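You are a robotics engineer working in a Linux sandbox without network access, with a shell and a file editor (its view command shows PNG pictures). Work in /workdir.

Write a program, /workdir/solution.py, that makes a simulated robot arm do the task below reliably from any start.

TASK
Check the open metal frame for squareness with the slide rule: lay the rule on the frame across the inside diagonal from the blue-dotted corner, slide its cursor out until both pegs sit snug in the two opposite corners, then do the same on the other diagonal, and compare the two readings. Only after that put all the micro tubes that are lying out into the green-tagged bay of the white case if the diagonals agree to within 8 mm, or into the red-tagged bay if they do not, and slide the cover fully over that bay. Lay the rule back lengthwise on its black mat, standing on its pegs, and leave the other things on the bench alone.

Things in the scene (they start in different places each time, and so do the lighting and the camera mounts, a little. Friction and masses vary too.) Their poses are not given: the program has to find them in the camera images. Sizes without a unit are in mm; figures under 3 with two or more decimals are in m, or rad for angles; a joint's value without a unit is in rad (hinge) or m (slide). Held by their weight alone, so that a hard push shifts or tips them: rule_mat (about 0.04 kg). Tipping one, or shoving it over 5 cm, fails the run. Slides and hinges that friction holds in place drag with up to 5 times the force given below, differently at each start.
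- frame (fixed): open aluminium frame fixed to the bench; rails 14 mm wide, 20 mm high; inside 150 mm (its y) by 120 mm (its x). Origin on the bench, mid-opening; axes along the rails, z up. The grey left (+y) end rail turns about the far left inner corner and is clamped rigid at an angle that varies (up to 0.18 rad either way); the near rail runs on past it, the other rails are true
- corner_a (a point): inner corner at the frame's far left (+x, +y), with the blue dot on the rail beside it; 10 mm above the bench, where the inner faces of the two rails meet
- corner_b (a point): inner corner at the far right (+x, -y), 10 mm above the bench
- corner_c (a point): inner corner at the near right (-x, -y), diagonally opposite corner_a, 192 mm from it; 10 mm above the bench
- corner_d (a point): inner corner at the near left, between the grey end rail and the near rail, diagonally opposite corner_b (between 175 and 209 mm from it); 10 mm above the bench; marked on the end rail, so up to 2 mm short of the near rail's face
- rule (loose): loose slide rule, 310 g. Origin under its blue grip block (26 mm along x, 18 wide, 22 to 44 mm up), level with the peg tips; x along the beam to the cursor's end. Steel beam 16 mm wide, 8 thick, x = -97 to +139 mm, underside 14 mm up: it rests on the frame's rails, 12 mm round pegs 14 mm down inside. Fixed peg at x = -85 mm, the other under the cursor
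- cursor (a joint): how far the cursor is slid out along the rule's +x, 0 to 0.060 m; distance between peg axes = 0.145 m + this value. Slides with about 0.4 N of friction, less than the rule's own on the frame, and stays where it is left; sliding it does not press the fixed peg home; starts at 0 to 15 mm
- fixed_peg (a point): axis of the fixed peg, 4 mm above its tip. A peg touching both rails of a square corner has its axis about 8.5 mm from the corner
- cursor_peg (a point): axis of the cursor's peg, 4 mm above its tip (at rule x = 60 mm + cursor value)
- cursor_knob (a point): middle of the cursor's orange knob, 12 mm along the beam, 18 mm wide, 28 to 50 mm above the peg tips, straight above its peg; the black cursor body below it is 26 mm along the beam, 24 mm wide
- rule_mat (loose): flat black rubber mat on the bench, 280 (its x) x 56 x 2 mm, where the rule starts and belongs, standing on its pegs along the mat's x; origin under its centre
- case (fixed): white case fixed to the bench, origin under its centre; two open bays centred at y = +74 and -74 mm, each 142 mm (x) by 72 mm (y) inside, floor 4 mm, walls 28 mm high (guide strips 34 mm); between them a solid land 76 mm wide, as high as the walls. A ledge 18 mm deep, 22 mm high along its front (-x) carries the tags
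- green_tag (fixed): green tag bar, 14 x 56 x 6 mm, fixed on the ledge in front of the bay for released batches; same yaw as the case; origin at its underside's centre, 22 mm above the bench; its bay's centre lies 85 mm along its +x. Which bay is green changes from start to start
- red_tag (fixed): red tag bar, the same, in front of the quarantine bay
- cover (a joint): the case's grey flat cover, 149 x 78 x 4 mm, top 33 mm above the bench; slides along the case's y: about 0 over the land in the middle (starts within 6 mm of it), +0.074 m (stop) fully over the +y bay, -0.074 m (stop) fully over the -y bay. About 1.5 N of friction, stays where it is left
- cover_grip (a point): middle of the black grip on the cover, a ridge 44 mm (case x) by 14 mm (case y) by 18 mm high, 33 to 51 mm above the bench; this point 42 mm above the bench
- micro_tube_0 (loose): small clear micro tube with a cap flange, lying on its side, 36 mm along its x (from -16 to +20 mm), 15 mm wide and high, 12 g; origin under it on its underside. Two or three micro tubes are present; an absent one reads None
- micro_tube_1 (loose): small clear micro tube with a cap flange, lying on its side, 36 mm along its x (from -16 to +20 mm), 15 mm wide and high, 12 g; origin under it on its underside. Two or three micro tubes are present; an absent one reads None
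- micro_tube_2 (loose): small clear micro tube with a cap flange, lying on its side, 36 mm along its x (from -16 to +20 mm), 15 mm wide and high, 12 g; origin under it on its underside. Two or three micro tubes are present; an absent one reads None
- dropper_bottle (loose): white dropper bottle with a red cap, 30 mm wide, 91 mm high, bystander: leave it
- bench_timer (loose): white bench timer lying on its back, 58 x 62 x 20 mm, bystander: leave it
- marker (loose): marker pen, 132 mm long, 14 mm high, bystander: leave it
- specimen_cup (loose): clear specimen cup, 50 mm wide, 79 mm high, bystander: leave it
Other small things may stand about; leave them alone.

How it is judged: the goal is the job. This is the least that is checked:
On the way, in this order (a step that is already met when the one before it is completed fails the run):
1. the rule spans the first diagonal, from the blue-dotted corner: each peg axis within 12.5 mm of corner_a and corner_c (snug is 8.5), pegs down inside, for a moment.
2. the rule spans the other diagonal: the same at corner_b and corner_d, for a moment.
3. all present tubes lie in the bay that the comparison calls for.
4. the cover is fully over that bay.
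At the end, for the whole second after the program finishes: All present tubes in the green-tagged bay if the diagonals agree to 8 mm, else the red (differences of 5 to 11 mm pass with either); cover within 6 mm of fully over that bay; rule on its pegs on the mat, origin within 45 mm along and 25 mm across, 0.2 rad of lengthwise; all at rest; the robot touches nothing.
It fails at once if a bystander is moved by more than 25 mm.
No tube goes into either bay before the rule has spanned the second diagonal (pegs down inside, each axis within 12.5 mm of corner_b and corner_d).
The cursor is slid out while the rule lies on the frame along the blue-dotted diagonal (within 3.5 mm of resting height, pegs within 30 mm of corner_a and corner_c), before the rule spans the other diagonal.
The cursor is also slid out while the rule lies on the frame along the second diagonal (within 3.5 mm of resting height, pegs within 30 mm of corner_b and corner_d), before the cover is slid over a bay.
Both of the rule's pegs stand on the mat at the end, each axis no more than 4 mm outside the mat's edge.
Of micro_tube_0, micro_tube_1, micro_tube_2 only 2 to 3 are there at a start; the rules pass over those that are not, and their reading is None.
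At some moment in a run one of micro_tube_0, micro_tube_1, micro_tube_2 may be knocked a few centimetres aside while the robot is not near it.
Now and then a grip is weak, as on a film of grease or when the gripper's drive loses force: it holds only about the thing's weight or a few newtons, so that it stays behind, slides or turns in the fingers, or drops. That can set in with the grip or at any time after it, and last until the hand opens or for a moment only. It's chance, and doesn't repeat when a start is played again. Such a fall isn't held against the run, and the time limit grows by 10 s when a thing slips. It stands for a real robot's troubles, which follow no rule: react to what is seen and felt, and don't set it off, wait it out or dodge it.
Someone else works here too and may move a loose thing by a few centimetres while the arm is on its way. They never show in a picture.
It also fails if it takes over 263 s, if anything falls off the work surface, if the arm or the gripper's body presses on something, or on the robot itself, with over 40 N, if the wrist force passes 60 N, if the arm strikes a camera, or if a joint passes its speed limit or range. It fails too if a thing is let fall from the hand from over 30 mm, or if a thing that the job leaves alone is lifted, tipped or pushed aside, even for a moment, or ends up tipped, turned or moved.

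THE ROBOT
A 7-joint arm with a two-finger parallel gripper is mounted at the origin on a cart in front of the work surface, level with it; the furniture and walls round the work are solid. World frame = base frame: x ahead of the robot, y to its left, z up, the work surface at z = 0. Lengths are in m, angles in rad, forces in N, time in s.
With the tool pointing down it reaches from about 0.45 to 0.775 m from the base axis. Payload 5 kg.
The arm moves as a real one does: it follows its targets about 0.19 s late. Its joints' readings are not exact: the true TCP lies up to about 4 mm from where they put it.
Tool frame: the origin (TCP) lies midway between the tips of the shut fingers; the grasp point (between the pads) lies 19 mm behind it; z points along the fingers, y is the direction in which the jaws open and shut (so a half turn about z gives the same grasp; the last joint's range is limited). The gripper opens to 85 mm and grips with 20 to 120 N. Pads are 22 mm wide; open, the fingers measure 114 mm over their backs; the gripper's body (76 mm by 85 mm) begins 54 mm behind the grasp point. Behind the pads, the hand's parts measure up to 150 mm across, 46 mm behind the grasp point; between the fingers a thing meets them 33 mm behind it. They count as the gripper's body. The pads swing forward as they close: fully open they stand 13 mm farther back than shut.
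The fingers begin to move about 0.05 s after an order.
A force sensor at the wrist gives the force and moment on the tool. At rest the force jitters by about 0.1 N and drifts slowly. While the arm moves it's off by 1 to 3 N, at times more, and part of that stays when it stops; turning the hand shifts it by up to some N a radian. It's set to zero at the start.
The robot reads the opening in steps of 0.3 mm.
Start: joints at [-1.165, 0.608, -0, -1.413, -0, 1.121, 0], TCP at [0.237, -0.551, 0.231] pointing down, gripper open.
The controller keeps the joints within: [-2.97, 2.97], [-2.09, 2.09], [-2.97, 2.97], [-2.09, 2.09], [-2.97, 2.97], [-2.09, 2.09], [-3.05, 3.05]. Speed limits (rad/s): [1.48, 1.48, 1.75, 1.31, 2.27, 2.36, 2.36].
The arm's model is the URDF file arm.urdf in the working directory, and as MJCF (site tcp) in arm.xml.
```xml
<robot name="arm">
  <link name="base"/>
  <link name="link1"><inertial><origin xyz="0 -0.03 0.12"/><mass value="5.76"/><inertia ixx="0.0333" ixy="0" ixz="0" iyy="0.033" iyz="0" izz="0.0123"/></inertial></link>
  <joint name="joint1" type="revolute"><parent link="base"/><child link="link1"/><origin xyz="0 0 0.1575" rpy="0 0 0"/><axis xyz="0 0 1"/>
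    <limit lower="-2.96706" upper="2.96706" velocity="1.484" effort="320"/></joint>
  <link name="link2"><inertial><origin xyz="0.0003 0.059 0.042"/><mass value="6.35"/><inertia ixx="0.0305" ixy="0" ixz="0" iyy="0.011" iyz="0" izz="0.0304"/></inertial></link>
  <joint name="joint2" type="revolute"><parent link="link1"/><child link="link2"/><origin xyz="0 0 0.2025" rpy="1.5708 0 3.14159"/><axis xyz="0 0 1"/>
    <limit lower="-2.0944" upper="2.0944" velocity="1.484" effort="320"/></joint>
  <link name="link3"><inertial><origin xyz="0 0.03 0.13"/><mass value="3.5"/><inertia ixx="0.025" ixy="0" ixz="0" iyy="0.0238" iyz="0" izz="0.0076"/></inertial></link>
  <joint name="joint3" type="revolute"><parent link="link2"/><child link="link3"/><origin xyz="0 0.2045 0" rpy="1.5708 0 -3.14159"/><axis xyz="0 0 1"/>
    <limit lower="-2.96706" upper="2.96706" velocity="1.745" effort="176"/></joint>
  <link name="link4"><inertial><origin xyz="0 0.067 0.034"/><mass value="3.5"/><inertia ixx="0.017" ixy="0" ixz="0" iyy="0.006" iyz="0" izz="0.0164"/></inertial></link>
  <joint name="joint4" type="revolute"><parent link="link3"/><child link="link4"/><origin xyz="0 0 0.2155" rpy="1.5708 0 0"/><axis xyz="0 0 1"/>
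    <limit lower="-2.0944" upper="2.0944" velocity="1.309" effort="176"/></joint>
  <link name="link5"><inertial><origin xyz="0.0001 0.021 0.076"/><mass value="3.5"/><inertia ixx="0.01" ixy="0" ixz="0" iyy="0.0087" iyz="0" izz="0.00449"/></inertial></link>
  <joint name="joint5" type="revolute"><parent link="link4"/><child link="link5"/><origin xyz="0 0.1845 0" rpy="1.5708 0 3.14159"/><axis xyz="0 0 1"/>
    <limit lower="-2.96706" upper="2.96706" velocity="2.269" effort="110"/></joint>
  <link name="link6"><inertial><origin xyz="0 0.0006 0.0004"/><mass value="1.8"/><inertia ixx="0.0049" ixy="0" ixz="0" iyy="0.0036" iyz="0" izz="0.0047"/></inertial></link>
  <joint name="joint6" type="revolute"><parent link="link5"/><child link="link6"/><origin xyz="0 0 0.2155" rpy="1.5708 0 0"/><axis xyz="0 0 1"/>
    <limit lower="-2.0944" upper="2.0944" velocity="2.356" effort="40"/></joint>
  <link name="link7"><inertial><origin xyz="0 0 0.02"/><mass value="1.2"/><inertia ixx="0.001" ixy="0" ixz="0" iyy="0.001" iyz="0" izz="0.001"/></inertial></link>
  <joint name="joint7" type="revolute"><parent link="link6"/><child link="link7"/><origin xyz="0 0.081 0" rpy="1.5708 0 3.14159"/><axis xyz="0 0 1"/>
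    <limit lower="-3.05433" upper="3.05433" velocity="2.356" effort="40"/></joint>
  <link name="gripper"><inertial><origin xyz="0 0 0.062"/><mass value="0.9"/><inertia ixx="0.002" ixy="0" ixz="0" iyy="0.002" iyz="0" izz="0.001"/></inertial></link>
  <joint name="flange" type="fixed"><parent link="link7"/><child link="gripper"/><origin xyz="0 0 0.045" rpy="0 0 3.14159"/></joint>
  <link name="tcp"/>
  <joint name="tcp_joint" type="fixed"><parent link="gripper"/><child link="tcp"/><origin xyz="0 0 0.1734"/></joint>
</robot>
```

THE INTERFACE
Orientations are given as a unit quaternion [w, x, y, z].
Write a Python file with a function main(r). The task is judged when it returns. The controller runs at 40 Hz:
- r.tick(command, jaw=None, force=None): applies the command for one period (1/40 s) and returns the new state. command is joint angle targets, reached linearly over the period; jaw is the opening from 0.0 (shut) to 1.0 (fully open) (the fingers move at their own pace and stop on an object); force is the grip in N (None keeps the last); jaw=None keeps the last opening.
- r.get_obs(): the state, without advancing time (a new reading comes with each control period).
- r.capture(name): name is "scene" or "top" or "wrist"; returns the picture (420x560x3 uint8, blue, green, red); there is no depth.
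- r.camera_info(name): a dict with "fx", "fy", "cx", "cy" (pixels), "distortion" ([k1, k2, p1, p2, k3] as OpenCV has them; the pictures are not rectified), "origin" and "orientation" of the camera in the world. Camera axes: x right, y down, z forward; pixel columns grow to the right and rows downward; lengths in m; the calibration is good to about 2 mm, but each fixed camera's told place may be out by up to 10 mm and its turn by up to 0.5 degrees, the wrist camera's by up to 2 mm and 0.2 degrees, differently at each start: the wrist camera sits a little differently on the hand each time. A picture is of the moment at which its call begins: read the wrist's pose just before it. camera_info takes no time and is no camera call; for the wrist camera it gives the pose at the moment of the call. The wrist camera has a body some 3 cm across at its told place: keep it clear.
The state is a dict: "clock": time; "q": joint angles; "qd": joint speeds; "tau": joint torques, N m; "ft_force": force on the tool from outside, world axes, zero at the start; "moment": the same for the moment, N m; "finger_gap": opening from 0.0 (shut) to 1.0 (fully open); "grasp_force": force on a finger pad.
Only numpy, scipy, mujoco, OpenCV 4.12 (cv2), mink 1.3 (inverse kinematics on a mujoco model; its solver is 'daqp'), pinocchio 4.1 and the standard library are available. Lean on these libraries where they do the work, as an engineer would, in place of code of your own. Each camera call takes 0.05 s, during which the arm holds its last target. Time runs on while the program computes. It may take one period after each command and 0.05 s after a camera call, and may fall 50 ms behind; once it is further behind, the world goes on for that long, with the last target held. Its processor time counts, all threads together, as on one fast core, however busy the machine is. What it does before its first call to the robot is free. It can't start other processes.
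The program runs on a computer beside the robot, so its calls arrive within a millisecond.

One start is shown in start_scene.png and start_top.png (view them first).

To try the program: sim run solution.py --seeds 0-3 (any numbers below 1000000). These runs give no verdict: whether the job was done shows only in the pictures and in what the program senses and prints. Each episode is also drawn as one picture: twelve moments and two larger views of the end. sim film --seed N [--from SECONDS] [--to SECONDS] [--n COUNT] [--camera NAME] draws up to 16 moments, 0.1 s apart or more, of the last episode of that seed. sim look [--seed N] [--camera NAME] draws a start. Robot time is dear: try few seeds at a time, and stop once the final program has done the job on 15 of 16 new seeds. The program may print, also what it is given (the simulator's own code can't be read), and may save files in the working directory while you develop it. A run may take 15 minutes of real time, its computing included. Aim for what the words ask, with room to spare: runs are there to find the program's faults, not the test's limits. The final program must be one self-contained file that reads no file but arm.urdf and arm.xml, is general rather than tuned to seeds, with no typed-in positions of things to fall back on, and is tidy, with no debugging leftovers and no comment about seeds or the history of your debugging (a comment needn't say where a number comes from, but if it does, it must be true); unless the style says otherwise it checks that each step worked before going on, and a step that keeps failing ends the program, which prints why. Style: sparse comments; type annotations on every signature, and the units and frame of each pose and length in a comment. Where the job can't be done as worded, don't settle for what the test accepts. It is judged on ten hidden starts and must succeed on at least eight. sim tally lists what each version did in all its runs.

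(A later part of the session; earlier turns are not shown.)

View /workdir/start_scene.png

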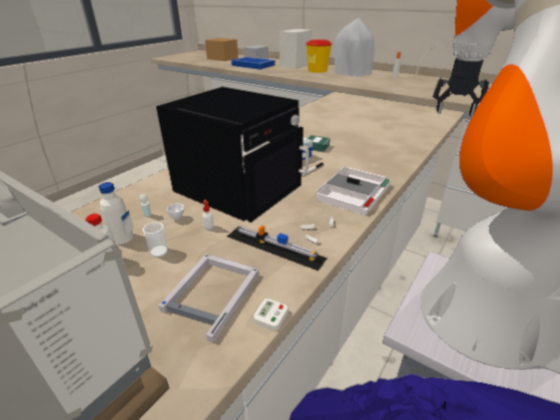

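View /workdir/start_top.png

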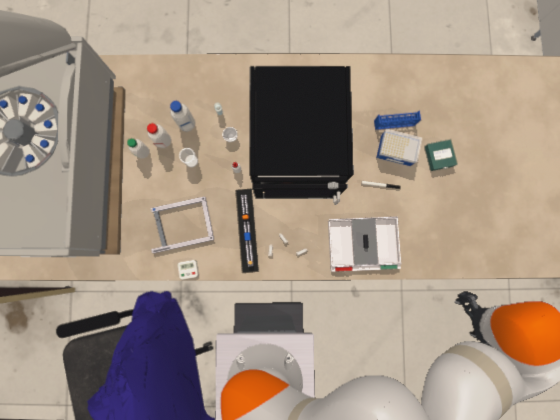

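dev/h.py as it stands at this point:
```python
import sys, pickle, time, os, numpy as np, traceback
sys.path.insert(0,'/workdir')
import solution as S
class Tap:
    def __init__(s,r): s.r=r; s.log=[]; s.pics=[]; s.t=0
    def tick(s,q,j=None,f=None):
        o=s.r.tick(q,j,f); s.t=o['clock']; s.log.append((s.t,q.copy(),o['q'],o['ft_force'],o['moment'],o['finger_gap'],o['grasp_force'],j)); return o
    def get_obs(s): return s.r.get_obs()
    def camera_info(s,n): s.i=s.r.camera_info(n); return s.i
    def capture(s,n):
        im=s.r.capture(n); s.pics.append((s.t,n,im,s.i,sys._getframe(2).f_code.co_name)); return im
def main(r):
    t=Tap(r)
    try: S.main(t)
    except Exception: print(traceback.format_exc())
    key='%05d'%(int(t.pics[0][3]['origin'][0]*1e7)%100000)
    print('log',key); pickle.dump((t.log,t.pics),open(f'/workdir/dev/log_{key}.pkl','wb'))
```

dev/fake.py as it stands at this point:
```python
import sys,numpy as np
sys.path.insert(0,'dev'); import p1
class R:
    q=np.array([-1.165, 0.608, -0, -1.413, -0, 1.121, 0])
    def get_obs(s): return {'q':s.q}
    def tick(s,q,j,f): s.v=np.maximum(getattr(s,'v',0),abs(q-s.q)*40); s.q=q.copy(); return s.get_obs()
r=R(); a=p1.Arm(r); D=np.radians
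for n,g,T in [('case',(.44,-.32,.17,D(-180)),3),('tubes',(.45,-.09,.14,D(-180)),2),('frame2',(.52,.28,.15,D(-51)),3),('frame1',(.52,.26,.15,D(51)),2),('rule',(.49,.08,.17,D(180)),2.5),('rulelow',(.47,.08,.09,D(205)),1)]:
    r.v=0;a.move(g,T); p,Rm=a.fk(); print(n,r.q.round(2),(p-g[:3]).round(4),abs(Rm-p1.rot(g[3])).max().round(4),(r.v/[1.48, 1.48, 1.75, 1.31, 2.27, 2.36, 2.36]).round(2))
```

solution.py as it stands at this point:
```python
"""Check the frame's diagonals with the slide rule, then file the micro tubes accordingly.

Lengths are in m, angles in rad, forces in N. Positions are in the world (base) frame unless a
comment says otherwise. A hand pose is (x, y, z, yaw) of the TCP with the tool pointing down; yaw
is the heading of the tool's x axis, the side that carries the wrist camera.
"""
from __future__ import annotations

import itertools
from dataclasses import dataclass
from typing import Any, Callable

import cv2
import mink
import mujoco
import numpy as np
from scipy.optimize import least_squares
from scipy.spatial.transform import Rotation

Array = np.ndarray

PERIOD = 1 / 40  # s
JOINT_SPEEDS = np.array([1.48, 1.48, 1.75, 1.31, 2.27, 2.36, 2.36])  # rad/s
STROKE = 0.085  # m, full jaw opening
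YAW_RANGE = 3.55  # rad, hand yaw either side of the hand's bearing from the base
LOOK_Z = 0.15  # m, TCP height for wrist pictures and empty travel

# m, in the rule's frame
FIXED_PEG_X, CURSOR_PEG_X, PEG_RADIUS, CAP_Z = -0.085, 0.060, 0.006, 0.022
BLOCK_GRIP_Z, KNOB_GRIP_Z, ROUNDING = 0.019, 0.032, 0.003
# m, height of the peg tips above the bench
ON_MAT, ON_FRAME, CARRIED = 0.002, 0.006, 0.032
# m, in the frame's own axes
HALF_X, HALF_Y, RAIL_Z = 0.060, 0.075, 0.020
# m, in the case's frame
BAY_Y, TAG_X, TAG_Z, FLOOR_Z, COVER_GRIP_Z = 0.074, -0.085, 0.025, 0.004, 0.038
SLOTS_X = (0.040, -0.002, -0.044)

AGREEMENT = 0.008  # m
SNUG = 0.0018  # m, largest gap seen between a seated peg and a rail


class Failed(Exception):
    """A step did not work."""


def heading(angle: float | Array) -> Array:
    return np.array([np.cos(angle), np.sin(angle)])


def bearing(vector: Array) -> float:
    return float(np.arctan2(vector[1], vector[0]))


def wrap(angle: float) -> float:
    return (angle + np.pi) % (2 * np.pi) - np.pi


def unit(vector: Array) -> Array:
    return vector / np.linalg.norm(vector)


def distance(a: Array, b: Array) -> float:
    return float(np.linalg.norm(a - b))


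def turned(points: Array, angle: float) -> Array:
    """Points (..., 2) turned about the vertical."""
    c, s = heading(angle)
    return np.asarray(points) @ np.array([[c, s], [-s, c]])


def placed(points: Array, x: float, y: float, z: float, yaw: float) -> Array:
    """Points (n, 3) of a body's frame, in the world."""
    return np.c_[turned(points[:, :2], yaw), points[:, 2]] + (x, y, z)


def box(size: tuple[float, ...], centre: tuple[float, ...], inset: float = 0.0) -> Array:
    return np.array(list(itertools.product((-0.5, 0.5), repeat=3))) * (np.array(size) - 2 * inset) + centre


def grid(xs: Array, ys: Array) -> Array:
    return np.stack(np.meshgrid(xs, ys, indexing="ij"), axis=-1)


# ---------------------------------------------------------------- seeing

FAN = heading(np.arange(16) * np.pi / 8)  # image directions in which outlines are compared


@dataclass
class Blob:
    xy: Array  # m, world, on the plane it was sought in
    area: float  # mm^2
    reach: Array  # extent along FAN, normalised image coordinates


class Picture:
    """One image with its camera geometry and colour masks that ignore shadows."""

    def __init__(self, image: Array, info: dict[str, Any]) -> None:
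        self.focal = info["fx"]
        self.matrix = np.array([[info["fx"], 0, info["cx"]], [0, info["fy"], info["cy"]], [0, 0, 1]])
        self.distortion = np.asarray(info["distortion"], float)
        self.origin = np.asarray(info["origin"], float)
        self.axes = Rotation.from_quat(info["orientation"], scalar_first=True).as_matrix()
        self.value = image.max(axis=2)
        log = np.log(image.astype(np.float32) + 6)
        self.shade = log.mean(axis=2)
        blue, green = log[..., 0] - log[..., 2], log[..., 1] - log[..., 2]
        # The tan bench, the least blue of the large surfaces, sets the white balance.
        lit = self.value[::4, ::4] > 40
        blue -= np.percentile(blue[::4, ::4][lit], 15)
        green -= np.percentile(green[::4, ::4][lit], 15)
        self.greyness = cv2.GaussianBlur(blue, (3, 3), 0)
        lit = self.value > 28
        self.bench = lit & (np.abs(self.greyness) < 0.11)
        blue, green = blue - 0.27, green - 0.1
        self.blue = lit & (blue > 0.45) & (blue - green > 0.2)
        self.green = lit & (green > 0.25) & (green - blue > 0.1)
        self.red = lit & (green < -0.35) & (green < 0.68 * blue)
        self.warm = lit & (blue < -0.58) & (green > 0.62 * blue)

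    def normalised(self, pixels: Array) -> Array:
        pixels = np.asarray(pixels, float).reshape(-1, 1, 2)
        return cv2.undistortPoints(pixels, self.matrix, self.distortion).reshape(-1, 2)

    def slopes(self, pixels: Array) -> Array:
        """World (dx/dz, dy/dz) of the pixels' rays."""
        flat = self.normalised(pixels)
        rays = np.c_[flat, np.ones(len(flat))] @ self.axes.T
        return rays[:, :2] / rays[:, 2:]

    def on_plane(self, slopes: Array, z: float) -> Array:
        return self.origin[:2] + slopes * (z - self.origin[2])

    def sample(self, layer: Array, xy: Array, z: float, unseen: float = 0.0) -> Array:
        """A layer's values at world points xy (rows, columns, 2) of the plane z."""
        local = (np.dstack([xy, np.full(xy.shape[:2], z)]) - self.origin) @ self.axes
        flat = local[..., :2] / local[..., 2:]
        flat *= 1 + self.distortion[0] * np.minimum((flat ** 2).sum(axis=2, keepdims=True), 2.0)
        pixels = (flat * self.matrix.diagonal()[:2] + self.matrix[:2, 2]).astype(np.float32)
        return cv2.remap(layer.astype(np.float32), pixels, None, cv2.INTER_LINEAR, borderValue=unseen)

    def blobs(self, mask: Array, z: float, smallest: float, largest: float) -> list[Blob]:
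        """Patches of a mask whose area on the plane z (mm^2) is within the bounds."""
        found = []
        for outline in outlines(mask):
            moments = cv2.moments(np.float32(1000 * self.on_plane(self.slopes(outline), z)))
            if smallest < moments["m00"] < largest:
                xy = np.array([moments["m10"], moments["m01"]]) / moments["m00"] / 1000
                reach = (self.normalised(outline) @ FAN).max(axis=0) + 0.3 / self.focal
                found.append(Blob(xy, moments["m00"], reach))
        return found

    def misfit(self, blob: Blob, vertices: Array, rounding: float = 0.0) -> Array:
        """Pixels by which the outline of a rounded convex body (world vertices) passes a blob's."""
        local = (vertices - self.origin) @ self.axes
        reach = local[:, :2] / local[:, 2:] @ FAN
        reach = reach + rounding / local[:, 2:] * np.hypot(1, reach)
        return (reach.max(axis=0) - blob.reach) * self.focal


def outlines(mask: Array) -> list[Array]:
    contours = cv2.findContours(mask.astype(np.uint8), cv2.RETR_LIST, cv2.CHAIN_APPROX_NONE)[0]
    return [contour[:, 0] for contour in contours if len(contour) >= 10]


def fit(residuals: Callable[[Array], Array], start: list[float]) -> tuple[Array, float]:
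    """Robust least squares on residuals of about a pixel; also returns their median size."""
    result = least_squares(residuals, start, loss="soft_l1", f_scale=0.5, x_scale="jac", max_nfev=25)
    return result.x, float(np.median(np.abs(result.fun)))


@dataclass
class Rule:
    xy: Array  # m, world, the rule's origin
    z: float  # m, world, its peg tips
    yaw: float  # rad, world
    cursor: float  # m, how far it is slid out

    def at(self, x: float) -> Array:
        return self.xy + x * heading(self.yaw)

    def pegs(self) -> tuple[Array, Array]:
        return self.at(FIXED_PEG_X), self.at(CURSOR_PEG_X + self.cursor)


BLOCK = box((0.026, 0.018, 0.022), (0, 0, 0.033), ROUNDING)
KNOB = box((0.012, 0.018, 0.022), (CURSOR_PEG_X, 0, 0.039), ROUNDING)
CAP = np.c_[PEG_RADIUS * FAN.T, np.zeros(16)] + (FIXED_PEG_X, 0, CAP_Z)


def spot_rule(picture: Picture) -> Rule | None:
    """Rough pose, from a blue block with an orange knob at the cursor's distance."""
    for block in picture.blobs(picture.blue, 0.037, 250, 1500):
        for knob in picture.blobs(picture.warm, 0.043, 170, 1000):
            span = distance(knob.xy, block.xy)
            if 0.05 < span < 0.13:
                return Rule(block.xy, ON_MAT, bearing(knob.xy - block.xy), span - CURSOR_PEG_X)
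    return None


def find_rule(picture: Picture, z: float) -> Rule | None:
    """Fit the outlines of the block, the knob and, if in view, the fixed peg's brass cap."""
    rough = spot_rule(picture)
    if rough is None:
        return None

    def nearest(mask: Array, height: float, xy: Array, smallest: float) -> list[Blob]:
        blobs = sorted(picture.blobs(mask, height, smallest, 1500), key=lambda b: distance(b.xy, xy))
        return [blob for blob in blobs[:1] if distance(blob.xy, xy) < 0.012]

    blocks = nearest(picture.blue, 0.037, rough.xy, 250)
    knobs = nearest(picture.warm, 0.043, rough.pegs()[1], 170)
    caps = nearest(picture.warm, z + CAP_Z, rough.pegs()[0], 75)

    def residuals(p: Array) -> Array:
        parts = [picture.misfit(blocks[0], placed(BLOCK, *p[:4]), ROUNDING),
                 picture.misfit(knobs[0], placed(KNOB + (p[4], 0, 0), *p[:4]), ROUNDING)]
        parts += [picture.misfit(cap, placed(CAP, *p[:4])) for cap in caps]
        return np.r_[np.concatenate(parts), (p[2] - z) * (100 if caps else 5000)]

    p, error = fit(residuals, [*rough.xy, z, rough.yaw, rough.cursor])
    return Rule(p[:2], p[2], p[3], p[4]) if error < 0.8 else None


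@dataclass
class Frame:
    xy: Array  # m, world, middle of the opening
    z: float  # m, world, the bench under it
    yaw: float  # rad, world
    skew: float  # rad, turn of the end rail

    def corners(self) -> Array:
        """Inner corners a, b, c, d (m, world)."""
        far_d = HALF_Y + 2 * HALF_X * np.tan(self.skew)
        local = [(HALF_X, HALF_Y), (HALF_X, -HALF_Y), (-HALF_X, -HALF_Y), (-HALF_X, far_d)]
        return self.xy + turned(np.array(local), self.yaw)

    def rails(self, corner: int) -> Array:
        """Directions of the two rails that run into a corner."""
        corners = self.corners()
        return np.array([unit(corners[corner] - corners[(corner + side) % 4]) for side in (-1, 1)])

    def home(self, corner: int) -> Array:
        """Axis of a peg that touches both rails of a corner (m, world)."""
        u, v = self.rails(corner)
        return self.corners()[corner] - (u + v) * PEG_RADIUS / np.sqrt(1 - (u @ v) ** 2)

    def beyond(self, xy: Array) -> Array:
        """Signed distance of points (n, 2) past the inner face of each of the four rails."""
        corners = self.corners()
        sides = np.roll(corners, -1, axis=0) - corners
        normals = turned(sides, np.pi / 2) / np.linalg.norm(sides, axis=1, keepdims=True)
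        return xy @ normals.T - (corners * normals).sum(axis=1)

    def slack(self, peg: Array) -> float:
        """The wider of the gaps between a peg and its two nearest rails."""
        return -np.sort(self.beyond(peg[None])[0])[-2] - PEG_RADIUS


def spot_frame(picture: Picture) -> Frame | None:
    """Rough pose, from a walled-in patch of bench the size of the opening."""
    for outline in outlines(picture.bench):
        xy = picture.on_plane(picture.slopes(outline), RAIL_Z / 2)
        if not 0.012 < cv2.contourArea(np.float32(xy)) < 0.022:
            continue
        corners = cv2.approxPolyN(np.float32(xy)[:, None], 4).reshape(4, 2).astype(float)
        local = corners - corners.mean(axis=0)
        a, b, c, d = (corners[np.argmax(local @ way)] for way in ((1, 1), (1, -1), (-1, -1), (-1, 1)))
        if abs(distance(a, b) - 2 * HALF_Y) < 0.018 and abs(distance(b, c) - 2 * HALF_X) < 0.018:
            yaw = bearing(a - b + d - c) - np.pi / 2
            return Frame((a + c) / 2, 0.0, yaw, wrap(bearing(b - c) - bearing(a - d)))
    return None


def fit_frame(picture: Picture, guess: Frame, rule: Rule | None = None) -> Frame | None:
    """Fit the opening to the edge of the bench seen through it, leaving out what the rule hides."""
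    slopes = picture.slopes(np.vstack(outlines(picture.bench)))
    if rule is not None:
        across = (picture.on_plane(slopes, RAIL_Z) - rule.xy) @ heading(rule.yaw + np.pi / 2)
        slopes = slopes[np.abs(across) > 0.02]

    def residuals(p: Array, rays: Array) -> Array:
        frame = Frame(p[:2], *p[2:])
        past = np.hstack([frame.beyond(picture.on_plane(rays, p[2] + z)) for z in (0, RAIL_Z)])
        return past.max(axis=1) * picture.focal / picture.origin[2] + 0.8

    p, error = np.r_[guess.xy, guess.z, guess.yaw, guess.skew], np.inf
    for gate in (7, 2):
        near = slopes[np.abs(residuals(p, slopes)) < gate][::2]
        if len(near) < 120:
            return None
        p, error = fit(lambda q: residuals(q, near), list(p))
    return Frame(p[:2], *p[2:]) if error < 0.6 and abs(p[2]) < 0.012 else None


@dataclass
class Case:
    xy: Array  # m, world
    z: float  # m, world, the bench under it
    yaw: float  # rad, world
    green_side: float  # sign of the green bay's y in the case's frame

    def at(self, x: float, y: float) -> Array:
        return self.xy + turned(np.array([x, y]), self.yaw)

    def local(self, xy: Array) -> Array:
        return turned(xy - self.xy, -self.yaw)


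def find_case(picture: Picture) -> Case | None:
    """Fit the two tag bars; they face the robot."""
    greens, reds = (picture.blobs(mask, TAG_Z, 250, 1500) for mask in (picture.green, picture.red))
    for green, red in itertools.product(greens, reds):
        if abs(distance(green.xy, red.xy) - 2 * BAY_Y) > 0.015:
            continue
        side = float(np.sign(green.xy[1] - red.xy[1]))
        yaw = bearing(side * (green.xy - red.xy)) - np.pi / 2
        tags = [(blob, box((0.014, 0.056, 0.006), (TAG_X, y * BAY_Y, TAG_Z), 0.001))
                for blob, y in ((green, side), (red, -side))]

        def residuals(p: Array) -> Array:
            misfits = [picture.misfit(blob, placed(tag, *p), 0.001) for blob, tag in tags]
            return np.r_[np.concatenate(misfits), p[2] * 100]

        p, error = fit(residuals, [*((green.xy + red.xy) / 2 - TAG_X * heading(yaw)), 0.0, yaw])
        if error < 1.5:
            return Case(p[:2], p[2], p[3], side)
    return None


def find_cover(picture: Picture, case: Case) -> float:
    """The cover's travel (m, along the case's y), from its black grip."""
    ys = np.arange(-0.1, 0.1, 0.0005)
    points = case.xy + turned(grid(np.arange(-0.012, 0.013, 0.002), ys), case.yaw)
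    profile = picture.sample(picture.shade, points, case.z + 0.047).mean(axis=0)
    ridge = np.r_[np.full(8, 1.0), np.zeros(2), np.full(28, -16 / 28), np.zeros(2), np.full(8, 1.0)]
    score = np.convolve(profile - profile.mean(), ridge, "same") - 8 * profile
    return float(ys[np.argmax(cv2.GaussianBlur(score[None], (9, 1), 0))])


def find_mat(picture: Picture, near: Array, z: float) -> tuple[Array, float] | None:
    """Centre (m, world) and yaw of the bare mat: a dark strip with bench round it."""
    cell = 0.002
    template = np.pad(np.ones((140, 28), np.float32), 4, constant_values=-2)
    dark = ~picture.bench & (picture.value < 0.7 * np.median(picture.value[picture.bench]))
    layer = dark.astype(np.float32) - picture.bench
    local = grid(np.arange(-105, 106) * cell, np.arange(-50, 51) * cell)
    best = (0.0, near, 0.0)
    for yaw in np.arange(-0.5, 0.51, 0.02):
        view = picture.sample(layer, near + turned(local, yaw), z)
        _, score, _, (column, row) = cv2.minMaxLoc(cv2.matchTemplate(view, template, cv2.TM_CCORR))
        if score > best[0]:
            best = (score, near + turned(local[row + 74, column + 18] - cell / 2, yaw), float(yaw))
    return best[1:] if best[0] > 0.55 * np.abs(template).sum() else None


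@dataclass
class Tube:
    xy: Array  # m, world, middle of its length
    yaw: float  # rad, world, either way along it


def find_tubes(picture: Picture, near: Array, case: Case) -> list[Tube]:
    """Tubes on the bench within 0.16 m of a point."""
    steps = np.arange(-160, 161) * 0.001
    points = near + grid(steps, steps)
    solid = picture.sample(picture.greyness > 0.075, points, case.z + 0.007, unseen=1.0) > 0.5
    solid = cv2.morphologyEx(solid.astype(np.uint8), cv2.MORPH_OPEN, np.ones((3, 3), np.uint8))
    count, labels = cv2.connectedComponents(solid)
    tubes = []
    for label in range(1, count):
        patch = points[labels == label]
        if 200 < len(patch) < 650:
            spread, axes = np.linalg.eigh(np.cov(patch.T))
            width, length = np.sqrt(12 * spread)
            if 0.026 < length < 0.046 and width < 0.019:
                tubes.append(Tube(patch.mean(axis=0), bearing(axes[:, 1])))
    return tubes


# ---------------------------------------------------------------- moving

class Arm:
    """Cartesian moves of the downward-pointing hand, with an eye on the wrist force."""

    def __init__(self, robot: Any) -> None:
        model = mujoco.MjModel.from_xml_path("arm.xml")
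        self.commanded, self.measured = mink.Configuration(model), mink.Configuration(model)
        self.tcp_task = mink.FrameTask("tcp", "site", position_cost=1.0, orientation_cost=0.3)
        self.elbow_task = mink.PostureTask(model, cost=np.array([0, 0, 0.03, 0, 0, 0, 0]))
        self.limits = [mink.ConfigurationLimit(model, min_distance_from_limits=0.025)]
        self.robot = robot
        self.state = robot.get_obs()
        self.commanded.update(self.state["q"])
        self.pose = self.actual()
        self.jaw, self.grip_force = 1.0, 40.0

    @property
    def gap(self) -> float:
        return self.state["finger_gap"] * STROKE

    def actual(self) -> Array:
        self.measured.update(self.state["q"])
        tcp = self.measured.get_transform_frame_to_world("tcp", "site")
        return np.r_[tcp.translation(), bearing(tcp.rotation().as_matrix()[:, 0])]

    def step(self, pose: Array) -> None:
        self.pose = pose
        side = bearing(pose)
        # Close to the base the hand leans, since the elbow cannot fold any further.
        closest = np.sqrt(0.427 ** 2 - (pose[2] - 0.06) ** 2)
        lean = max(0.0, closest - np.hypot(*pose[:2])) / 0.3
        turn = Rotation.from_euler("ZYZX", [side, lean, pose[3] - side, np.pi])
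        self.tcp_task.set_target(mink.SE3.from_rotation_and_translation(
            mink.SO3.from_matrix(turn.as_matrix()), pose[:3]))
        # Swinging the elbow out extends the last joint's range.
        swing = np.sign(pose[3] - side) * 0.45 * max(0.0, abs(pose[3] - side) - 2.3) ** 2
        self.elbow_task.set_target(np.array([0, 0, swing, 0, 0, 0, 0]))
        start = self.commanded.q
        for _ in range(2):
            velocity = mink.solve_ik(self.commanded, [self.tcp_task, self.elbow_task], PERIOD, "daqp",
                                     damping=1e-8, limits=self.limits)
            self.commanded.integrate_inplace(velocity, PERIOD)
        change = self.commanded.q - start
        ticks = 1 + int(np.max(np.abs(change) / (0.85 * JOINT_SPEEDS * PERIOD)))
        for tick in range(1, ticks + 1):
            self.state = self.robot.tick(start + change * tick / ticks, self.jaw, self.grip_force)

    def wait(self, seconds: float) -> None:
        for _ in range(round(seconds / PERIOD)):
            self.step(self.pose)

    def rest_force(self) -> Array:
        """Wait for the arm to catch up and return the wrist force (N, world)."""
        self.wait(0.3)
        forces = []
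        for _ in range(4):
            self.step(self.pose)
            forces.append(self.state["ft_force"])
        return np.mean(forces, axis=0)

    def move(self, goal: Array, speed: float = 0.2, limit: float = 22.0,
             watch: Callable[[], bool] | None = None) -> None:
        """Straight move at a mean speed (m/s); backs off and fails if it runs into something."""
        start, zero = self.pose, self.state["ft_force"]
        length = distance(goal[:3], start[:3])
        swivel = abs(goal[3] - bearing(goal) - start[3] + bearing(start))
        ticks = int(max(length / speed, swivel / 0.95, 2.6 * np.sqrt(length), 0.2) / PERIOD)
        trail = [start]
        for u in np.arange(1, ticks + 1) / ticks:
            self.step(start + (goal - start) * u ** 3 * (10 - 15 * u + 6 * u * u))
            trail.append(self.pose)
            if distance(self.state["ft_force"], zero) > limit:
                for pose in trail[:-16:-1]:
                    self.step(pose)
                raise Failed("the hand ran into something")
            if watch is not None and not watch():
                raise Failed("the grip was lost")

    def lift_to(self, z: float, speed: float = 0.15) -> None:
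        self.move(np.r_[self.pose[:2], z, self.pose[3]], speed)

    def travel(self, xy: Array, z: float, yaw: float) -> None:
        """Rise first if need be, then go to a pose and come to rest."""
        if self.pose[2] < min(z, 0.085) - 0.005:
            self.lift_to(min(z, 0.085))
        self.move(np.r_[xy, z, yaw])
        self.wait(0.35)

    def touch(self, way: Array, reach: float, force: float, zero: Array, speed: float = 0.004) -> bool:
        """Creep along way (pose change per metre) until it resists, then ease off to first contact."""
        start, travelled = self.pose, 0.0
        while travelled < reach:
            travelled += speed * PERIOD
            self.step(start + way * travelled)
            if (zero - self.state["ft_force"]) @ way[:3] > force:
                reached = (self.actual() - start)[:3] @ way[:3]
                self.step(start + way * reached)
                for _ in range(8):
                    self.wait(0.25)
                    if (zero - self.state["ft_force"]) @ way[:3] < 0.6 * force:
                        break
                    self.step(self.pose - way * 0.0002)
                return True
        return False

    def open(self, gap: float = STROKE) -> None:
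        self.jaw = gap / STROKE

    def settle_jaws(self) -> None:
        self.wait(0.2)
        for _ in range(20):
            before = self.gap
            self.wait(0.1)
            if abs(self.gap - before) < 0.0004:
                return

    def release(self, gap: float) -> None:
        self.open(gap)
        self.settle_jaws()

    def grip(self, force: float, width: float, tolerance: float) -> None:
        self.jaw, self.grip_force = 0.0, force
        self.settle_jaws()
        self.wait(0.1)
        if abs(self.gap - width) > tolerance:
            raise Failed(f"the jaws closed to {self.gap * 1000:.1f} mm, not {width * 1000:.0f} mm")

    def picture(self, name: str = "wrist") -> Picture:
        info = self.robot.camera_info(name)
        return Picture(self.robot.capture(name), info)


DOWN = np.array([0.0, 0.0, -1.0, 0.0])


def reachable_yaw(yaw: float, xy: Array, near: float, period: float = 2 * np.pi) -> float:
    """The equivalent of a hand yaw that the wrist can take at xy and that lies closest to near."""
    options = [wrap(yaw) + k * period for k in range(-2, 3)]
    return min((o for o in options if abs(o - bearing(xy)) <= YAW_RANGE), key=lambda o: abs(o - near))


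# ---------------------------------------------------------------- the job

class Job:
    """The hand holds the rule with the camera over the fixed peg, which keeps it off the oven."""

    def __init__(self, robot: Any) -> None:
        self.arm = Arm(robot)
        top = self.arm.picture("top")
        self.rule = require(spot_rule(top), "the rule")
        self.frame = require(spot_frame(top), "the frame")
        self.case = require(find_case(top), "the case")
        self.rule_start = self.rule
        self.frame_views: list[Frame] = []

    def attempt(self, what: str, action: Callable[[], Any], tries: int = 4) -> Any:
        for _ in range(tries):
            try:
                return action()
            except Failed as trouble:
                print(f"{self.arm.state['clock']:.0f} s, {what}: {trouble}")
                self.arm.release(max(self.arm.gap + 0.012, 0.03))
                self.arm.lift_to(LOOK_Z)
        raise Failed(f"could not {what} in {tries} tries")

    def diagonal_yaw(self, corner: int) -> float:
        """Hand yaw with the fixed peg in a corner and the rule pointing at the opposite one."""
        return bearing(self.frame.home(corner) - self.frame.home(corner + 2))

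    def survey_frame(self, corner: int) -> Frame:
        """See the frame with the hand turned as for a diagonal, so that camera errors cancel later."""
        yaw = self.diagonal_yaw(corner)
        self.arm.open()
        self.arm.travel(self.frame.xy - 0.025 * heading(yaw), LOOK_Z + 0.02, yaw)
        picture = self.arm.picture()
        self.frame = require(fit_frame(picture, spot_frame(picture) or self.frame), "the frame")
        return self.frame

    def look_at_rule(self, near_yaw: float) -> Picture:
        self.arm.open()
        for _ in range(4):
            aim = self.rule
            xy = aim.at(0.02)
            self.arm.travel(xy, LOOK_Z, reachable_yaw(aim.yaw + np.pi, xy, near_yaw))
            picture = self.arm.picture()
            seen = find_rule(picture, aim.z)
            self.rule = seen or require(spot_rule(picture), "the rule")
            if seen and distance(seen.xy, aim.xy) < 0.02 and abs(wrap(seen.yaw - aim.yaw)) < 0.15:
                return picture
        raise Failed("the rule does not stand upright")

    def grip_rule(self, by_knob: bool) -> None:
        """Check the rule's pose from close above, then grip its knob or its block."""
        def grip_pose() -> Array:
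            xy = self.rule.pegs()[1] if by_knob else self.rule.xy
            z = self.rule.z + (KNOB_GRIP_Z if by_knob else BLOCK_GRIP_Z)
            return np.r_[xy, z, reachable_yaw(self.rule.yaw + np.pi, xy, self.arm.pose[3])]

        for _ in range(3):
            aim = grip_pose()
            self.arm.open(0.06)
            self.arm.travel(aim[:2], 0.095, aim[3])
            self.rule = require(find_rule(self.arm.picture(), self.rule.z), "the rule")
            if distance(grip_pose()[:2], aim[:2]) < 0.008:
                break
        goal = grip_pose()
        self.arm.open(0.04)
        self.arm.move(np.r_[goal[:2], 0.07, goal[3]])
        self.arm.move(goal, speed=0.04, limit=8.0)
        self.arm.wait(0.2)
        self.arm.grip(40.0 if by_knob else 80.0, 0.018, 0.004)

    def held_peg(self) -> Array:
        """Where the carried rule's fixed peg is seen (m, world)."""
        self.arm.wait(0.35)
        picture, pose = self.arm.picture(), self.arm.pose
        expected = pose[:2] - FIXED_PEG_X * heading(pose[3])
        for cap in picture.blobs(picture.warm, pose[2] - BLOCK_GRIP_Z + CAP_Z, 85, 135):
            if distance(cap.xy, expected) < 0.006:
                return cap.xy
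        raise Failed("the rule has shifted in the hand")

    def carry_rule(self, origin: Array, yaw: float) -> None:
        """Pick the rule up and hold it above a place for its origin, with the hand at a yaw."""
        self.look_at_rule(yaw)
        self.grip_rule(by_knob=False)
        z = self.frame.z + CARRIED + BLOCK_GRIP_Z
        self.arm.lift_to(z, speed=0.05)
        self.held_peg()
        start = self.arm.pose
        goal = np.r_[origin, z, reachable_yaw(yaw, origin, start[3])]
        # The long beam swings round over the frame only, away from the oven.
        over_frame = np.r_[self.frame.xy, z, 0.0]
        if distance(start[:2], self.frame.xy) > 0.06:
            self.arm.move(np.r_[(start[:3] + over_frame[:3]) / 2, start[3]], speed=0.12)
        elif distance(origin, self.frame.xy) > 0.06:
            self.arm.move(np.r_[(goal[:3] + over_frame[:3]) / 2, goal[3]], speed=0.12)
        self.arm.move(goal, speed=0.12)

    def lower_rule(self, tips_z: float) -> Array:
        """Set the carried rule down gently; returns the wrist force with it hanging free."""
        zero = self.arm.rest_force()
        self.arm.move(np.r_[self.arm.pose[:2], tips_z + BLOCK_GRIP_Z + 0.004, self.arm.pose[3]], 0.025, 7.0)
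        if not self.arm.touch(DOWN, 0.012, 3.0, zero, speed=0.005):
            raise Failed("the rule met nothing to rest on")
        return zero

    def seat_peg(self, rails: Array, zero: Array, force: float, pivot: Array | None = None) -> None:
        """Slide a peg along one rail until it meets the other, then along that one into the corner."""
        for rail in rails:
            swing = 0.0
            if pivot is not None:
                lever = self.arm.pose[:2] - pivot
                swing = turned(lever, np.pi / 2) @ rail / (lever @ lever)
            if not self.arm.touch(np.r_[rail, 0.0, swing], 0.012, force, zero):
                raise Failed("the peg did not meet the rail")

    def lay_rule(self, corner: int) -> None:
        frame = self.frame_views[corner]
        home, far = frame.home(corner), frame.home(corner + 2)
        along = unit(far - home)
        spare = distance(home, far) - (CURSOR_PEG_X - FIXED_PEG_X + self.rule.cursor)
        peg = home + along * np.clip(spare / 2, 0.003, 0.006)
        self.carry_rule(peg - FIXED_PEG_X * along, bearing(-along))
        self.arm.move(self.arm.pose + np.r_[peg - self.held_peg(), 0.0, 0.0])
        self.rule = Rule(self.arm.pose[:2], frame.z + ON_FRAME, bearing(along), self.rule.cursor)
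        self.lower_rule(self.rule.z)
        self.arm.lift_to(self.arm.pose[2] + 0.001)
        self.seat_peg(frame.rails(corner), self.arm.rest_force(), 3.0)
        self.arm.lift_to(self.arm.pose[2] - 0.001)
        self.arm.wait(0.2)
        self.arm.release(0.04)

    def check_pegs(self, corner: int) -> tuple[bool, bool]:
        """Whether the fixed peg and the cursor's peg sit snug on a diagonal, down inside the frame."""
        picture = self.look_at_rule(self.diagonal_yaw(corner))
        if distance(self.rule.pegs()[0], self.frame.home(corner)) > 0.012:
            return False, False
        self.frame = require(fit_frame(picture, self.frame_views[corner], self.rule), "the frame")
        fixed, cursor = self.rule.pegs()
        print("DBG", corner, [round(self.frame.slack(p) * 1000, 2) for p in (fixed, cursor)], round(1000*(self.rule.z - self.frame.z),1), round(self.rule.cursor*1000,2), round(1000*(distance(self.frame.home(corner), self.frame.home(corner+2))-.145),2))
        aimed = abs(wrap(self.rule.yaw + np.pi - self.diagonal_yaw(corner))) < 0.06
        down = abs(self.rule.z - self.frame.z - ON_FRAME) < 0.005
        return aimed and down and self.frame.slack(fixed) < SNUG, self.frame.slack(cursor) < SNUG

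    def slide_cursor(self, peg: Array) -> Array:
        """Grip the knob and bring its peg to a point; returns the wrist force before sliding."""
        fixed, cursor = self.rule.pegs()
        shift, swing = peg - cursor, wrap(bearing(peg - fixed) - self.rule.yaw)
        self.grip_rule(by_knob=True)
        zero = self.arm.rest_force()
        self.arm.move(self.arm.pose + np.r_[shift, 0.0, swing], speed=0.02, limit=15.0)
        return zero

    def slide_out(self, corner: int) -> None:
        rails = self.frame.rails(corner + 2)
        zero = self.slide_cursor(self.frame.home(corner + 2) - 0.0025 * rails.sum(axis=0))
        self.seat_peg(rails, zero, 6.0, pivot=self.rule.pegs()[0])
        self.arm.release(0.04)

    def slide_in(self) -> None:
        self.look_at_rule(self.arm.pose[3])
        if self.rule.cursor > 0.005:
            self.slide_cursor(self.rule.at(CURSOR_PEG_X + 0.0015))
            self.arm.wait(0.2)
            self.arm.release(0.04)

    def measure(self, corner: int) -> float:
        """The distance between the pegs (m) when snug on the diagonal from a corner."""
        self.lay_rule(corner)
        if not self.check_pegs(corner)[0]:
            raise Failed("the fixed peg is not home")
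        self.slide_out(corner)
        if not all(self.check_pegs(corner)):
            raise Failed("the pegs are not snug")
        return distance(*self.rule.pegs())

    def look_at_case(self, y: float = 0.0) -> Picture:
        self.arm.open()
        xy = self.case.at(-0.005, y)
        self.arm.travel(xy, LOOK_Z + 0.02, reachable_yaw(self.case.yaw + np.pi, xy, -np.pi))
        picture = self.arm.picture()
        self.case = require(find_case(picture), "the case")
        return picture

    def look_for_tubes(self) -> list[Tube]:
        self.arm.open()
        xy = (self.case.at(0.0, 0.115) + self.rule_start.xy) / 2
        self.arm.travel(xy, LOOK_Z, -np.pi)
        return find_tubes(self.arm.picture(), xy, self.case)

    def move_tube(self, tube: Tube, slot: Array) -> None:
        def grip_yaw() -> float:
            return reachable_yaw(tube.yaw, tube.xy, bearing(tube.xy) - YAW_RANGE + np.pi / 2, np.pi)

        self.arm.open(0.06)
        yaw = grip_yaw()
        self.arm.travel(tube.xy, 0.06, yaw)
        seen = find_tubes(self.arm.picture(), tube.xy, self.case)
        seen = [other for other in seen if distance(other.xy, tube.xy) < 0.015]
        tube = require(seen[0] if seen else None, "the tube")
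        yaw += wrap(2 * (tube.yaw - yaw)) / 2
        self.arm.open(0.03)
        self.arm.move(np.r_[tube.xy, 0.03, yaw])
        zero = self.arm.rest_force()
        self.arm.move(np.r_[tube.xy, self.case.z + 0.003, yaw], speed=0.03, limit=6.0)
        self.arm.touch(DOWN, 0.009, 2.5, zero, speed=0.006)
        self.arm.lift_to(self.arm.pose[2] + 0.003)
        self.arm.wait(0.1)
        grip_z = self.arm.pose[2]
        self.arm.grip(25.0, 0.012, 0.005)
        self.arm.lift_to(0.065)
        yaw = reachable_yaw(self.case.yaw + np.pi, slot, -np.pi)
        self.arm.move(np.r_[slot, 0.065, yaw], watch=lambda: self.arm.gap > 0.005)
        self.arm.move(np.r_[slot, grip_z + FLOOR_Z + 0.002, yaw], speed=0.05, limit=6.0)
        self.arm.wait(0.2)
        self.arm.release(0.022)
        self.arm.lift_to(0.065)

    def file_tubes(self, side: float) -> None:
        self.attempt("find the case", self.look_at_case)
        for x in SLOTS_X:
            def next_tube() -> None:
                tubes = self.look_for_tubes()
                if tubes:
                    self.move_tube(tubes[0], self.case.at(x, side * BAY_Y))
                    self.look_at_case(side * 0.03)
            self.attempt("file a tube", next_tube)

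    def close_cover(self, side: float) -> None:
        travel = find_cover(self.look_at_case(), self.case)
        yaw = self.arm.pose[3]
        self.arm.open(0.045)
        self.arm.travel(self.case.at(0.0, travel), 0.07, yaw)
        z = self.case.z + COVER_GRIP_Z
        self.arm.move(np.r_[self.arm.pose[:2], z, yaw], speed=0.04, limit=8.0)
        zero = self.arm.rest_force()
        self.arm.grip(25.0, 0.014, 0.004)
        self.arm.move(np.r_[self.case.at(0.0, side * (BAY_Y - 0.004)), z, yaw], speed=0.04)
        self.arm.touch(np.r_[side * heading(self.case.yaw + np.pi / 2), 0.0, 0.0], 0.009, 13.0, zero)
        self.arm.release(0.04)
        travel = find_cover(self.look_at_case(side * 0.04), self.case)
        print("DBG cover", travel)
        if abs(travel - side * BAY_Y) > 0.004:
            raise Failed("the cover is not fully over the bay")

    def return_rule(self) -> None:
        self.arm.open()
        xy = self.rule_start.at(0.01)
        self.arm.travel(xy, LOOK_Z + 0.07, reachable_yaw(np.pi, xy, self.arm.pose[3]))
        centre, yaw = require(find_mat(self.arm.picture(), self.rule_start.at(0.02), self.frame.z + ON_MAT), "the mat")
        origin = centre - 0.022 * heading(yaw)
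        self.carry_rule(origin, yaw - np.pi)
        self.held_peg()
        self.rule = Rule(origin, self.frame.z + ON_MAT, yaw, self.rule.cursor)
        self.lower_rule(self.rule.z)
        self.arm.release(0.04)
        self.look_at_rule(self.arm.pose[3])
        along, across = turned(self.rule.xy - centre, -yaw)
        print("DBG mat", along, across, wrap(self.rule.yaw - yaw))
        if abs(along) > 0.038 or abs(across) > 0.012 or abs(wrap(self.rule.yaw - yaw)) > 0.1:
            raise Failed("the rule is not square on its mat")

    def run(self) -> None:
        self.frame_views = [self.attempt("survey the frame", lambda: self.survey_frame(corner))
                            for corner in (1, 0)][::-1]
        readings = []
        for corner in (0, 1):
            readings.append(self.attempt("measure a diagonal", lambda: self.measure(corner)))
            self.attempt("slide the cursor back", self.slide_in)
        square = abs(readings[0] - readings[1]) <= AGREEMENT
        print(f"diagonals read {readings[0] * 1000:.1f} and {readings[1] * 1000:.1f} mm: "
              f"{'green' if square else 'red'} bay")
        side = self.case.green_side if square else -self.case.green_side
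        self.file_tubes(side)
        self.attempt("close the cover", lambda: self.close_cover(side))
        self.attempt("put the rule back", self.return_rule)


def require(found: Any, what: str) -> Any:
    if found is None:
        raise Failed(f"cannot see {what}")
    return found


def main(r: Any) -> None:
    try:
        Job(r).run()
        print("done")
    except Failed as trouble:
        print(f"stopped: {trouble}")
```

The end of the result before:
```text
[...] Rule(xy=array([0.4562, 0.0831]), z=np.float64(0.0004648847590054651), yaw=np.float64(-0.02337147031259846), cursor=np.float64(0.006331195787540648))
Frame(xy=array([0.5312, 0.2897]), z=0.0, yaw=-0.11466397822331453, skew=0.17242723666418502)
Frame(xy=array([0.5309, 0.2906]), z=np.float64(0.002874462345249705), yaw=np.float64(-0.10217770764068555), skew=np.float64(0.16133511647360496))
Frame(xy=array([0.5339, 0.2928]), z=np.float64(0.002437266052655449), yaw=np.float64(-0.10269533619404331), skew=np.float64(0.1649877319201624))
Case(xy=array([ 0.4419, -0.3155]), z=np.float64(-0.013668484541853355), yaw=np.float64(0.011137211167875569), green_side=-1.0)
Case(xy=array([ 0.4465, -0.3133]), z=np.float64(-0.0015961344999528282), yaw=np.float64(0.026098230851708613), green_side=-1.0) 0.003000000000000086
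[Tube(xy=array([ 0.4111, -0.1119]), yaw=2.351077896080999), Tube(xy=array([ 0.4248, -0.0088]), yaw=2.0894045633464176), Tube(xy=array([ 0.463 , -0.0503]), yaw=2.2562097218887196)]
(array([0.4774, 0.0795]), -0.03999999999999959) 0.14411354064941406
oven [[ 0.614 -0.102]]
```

```bash
cd /workdir; sed -i 's|picture.focal / picture.origin\[2\] + 0.8|picture.focal / picture.origin[2] + 0.1|' solution.py; sim run dev/h.py --seeds 0-1
```

```text
seed 0: ran (1.35 s)
  peaks (forces smoothed over 0.04 s; joint_speed as a share of its limit): {'wrist_N': 0.02, 'joint_speed': 0.0}
  printed:
    Traceback (most recent call last):
      File "/workdir/dev/h.py", line 14, in main
        try: S.main(t)
             ~~~~~~^^^
      File "/workdir/solution.py", line 812, in main
        Job(r).run()
        ~~~~~~~~~~^^
      File "/workdir/solution.py", line 789, in run
        self.frame_views = [self.attempt("survey the frame", lambda: self.survey_frame(corner))
                            ~~~~~~~~~~~~^^^^^^^^^^^^^^^^^^^^^^^^^^^^^^^^^^^^^^^^^^^^^^^^^^^^^^^
      File "/workdir/solution.py", line 543, in attempt
        return action()
      File "/workdir/solution.py", line 789, in <lambda>
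        self.frame_views = [self.attempt("survey the frame", lambda: self.survey_frame(corner))
                                                                     ~~~~~~~~~~~~~~~~~^^^^^^^^
      File "/workdir/solution.py", line 558, in survey_frame
        self.arm.travel(self.frame.xy - 0.025 * heading(yaw), LOOK_Z + 0.02, yaw)
        ~~~~~~~~~~~~~~~^^^^^^^^^^^^^^^^^^^^^^^^^^^^^^^^^^^^^^^^^^^^^^^^^^^^^^^^^^
      File "/workdir/solution.py", line 470, in travel
        self.move(np.r_[xy, z, yaw])
        ~~~~~~~~~^^^^^^^^^^^^^^^^^^^
      File "/workdir/solution.py", line 454, in move
        self.step(start + (goal - start) * u ** 3 * (10 - 15 * u + 6 * u * u))
        ~~~~~~~~~^^^^^^^^^^^^^^^^^^^^^^^^^^^^^^^^^^^^^^^^^^^^^^^^^^^^^^^^^^^^^
      File "/workdir/solution.py", line 416, in step
        turn = Rotation.from_euler("ZYZX", [side, lean, pose[3] - side, np.pi])
      File "scipy/spatial/transform/_rotation.pyx", line 1413, in scipy.spatial.transform._rotation.Rotation.from_euler
    ValueError: Expected axis specification to be a non-empty string of upto 3 characters, got ZYZX
    
    log 84966
seed 1: ran (1.35 s)
  peaks (forces smoothed over 0.04 s; joint_speed as a share of its limit): {'wrist_N': 0.02, 'joint_speed': 0.0}
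  printed:
    Traceback (most recent call last):
      File "/workdir/dev/h.py", line 14, in main
        try: S.main(t)
             ~~~~~~^^^
      File "/workdir/solution.py", line 812, in main
        Job(r).run()
        ~~~~~~~~~~^^
      File "/workdir/solution.py", line 789, in run
        self.frame_views = [self.attempt("survey the frame", lambda: self.survey_frame(corner))
                            ~~~~~~~~~~~~^^^^^^^^^^^^^^^^^^^^^^^^^^^^^^^^^^^^^^^^^^^^^^^^^^^^^^^
      File "/workdir/solution.py", line 543, in attempt
        return action()
      File "/workdir/solution.py", line 789, in <lambda>
        self.frame_views = [self.attempt("survey the frame", lambda: self.survey_frame(corner))
                                                                     ~~~~~~~~~~~~~~~~~^^^^^^^^
      File "/workdir/solution.py", line 558, in survey_frame
        self.arm.travel(self.frame.xy - 0.025 * heading(yaw), LOOK_Z + 0.02, yaw)
        ~~~~~~~~~~~~~~~^^^^^^^^^^^^^^^^^^^^^^^^^^^^^^^^^^^^^^^^^^^^^^^^^^^^^^^^^^
      File "/workdir/solution.py", line 470, in travel
        self.move(np.r_[xy, z, yaw])
        ~~~~~~~~~^^^^^^^^^^^^^^^^^^^
      File "/workdir/solution.py", line 454, in move
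        self.step(start + (goal - start) * u ** 3 * (10 - 15 * u + 6 * u * u))
        ~~~~~~~~~^^^^^^^^^^^^^^^^^^^^^^^^^^^^^^^^^^^^^^^^^^^^^^^^^^^^^^^^^^^^^
      File "/workdir/solution.py", line 416, in step
        turn = Rotation.from_euler("ZYZX", [side, lean, pose[3] - side, np.pi])
      File "scipy/spatial/transform/_rotation.pyx", line 1413, in scipy.spatial.transform._rotation.Rotation.from_euler
    ValueError: Expected axis specification to be a non-empty string of upto 3 characters, got ZYZX
    
    log 33258
2 run
```

```bash
cd /workdir; sed -i 's|turn = Rotation.from_euler("ZYZX", \[side, lean, pose\[3\] - side, np.pi\])|turn = Rotation.from_euler("ZYZ", [side, lean, pose[3] - side]) * Rotation.from_euler("x", np.pi)|' solution.py
cat > dev/fake.py <<'E'
import sys,numpy as np,time
sys.path.insert(0,'.'); from solution import *
np.set_printoptions(suppress=True,linewidth=200)
class R:
    q=np.array([-1.165, 0.608, -0, -1.413, -0, 1.121, 0]); n=0
    def get_obs(s): return {'q':s.q,'ft_force':np.zeros(3)}
    def tick(s,q,j,f): s.n+=1; s.v=np.maximum(getattr(s,'v',0),abs(q-s.q)*40); s.q=q.copy(); return s.get_obs()
r=R(); a=Arm(r)
for x,y,z,rel in [(.5,.28,.17,-1.4),(.47,.07,.15,3.2),(.47,.07,.02,3.2),(.47,.07,.02,3.55),(.53,.27,.02,0),(.46,.07,.02,-3.55),(.38,0,.0,-3.55),(.38,0,.0,-.5),(.5,-.1,.0,-3.55),(.5,-.4,.0,-3.55),(.45,.05,.22,-3.55)]:
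    g=np.array([x,y,z,rel+np.arctan2(y,x)]); r.v=0;r.n=0;t=time.time();a.move(g);t=time.time()-t; print(r.q.round(2),(a.actual()-g).round(4),(r.v/JOINT_SPEEDS).round(2),r.n/40,round(t/r.n*1000,2))
E
python dev/fake.py
```

```text
[ 0.51  0.63  0.   -1.56 -0.    0.96  1.4 ] [ 0.  0. -0.  0.] [0.65 0.22 0.   0.4  0.   0.14 0.36] 4.35 0.21
[-0.14  0.5   0.36 -1.88 -0.24  0.8  -3.  ] [ 0.      0.      0.     -6.2832] [0.28 0.04 0.24 0.1  0.12 0.03 0.76] 4.825 0.21
[-0.14  0.78  0.36 -1.9  -0.5   0.55 -2.79] [-0.      0.      0.     -6.2832] [0.01 0.38 0.   0.06 0.23 0.22 0.18] 0.925 0.2
[-0.39  0.89  0.7  -1.9  -0.89  0.7  -2.84] [ 0.      0.     -0.     -6.2832] [0.64 0.33 0.71 0.   0.68 0.27 0.09] 0.475 0.16
[ 0.47  0.9  -0.   -1.51 -0.    0.72  0.  ] [-0. -0.  0.  0.] [0.51 0.12 0.46 0.15 0.47 0.1  0.76] 3.725 0.2
[ 0.7   0.88 -0.7  -1.93  0.9   0.69  2.83] [-0.     -0.      0.      6.2832] [0.35 0.12 0.46 0.17 0.47 0.1  0.76] 3.725 0.2
[ 0.58  0.9  -0.7  -2.05  0.89  0.72  2.8 ] [-0.     -0.      0.      6.2795] [0.23 0.09 0.02 0.4  0.23 0.17 0.22] 0.85 0.2
[-0.    0.74  0.   -2.05 -0.    0.5   0.5 ] [-0.     -0.      0.     -0.0043] [0.49 0.16 0.5  0.   0.51 0.13 0.76] 3.2 0.2
[ 0.32  0.98 -0.7  -1.79  0.92  0.74  2.86] [-0.      0.      0.      6.2832] [0.4  0.18 0.5  0.17 0.52 0.16 0.76] 3.2 0.2
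[-0.24  1.17 -0.77 -1.34  0.89  0.98  3.03] [-0.0003 -0.     -0.0001  6.2845] [0.51 0.23 0.23 0.48 0.17 0.17 0.12] 1.5 0.2
[ 0.95  0.56 -1.11 -1.89  0.59  1.06  3.03] [ 0.0007 -0.0011 -0.0012  6.2892] [0.76 0.42 0.36 0.45 0.18 0.13 0.06] 2.5 0.2
```

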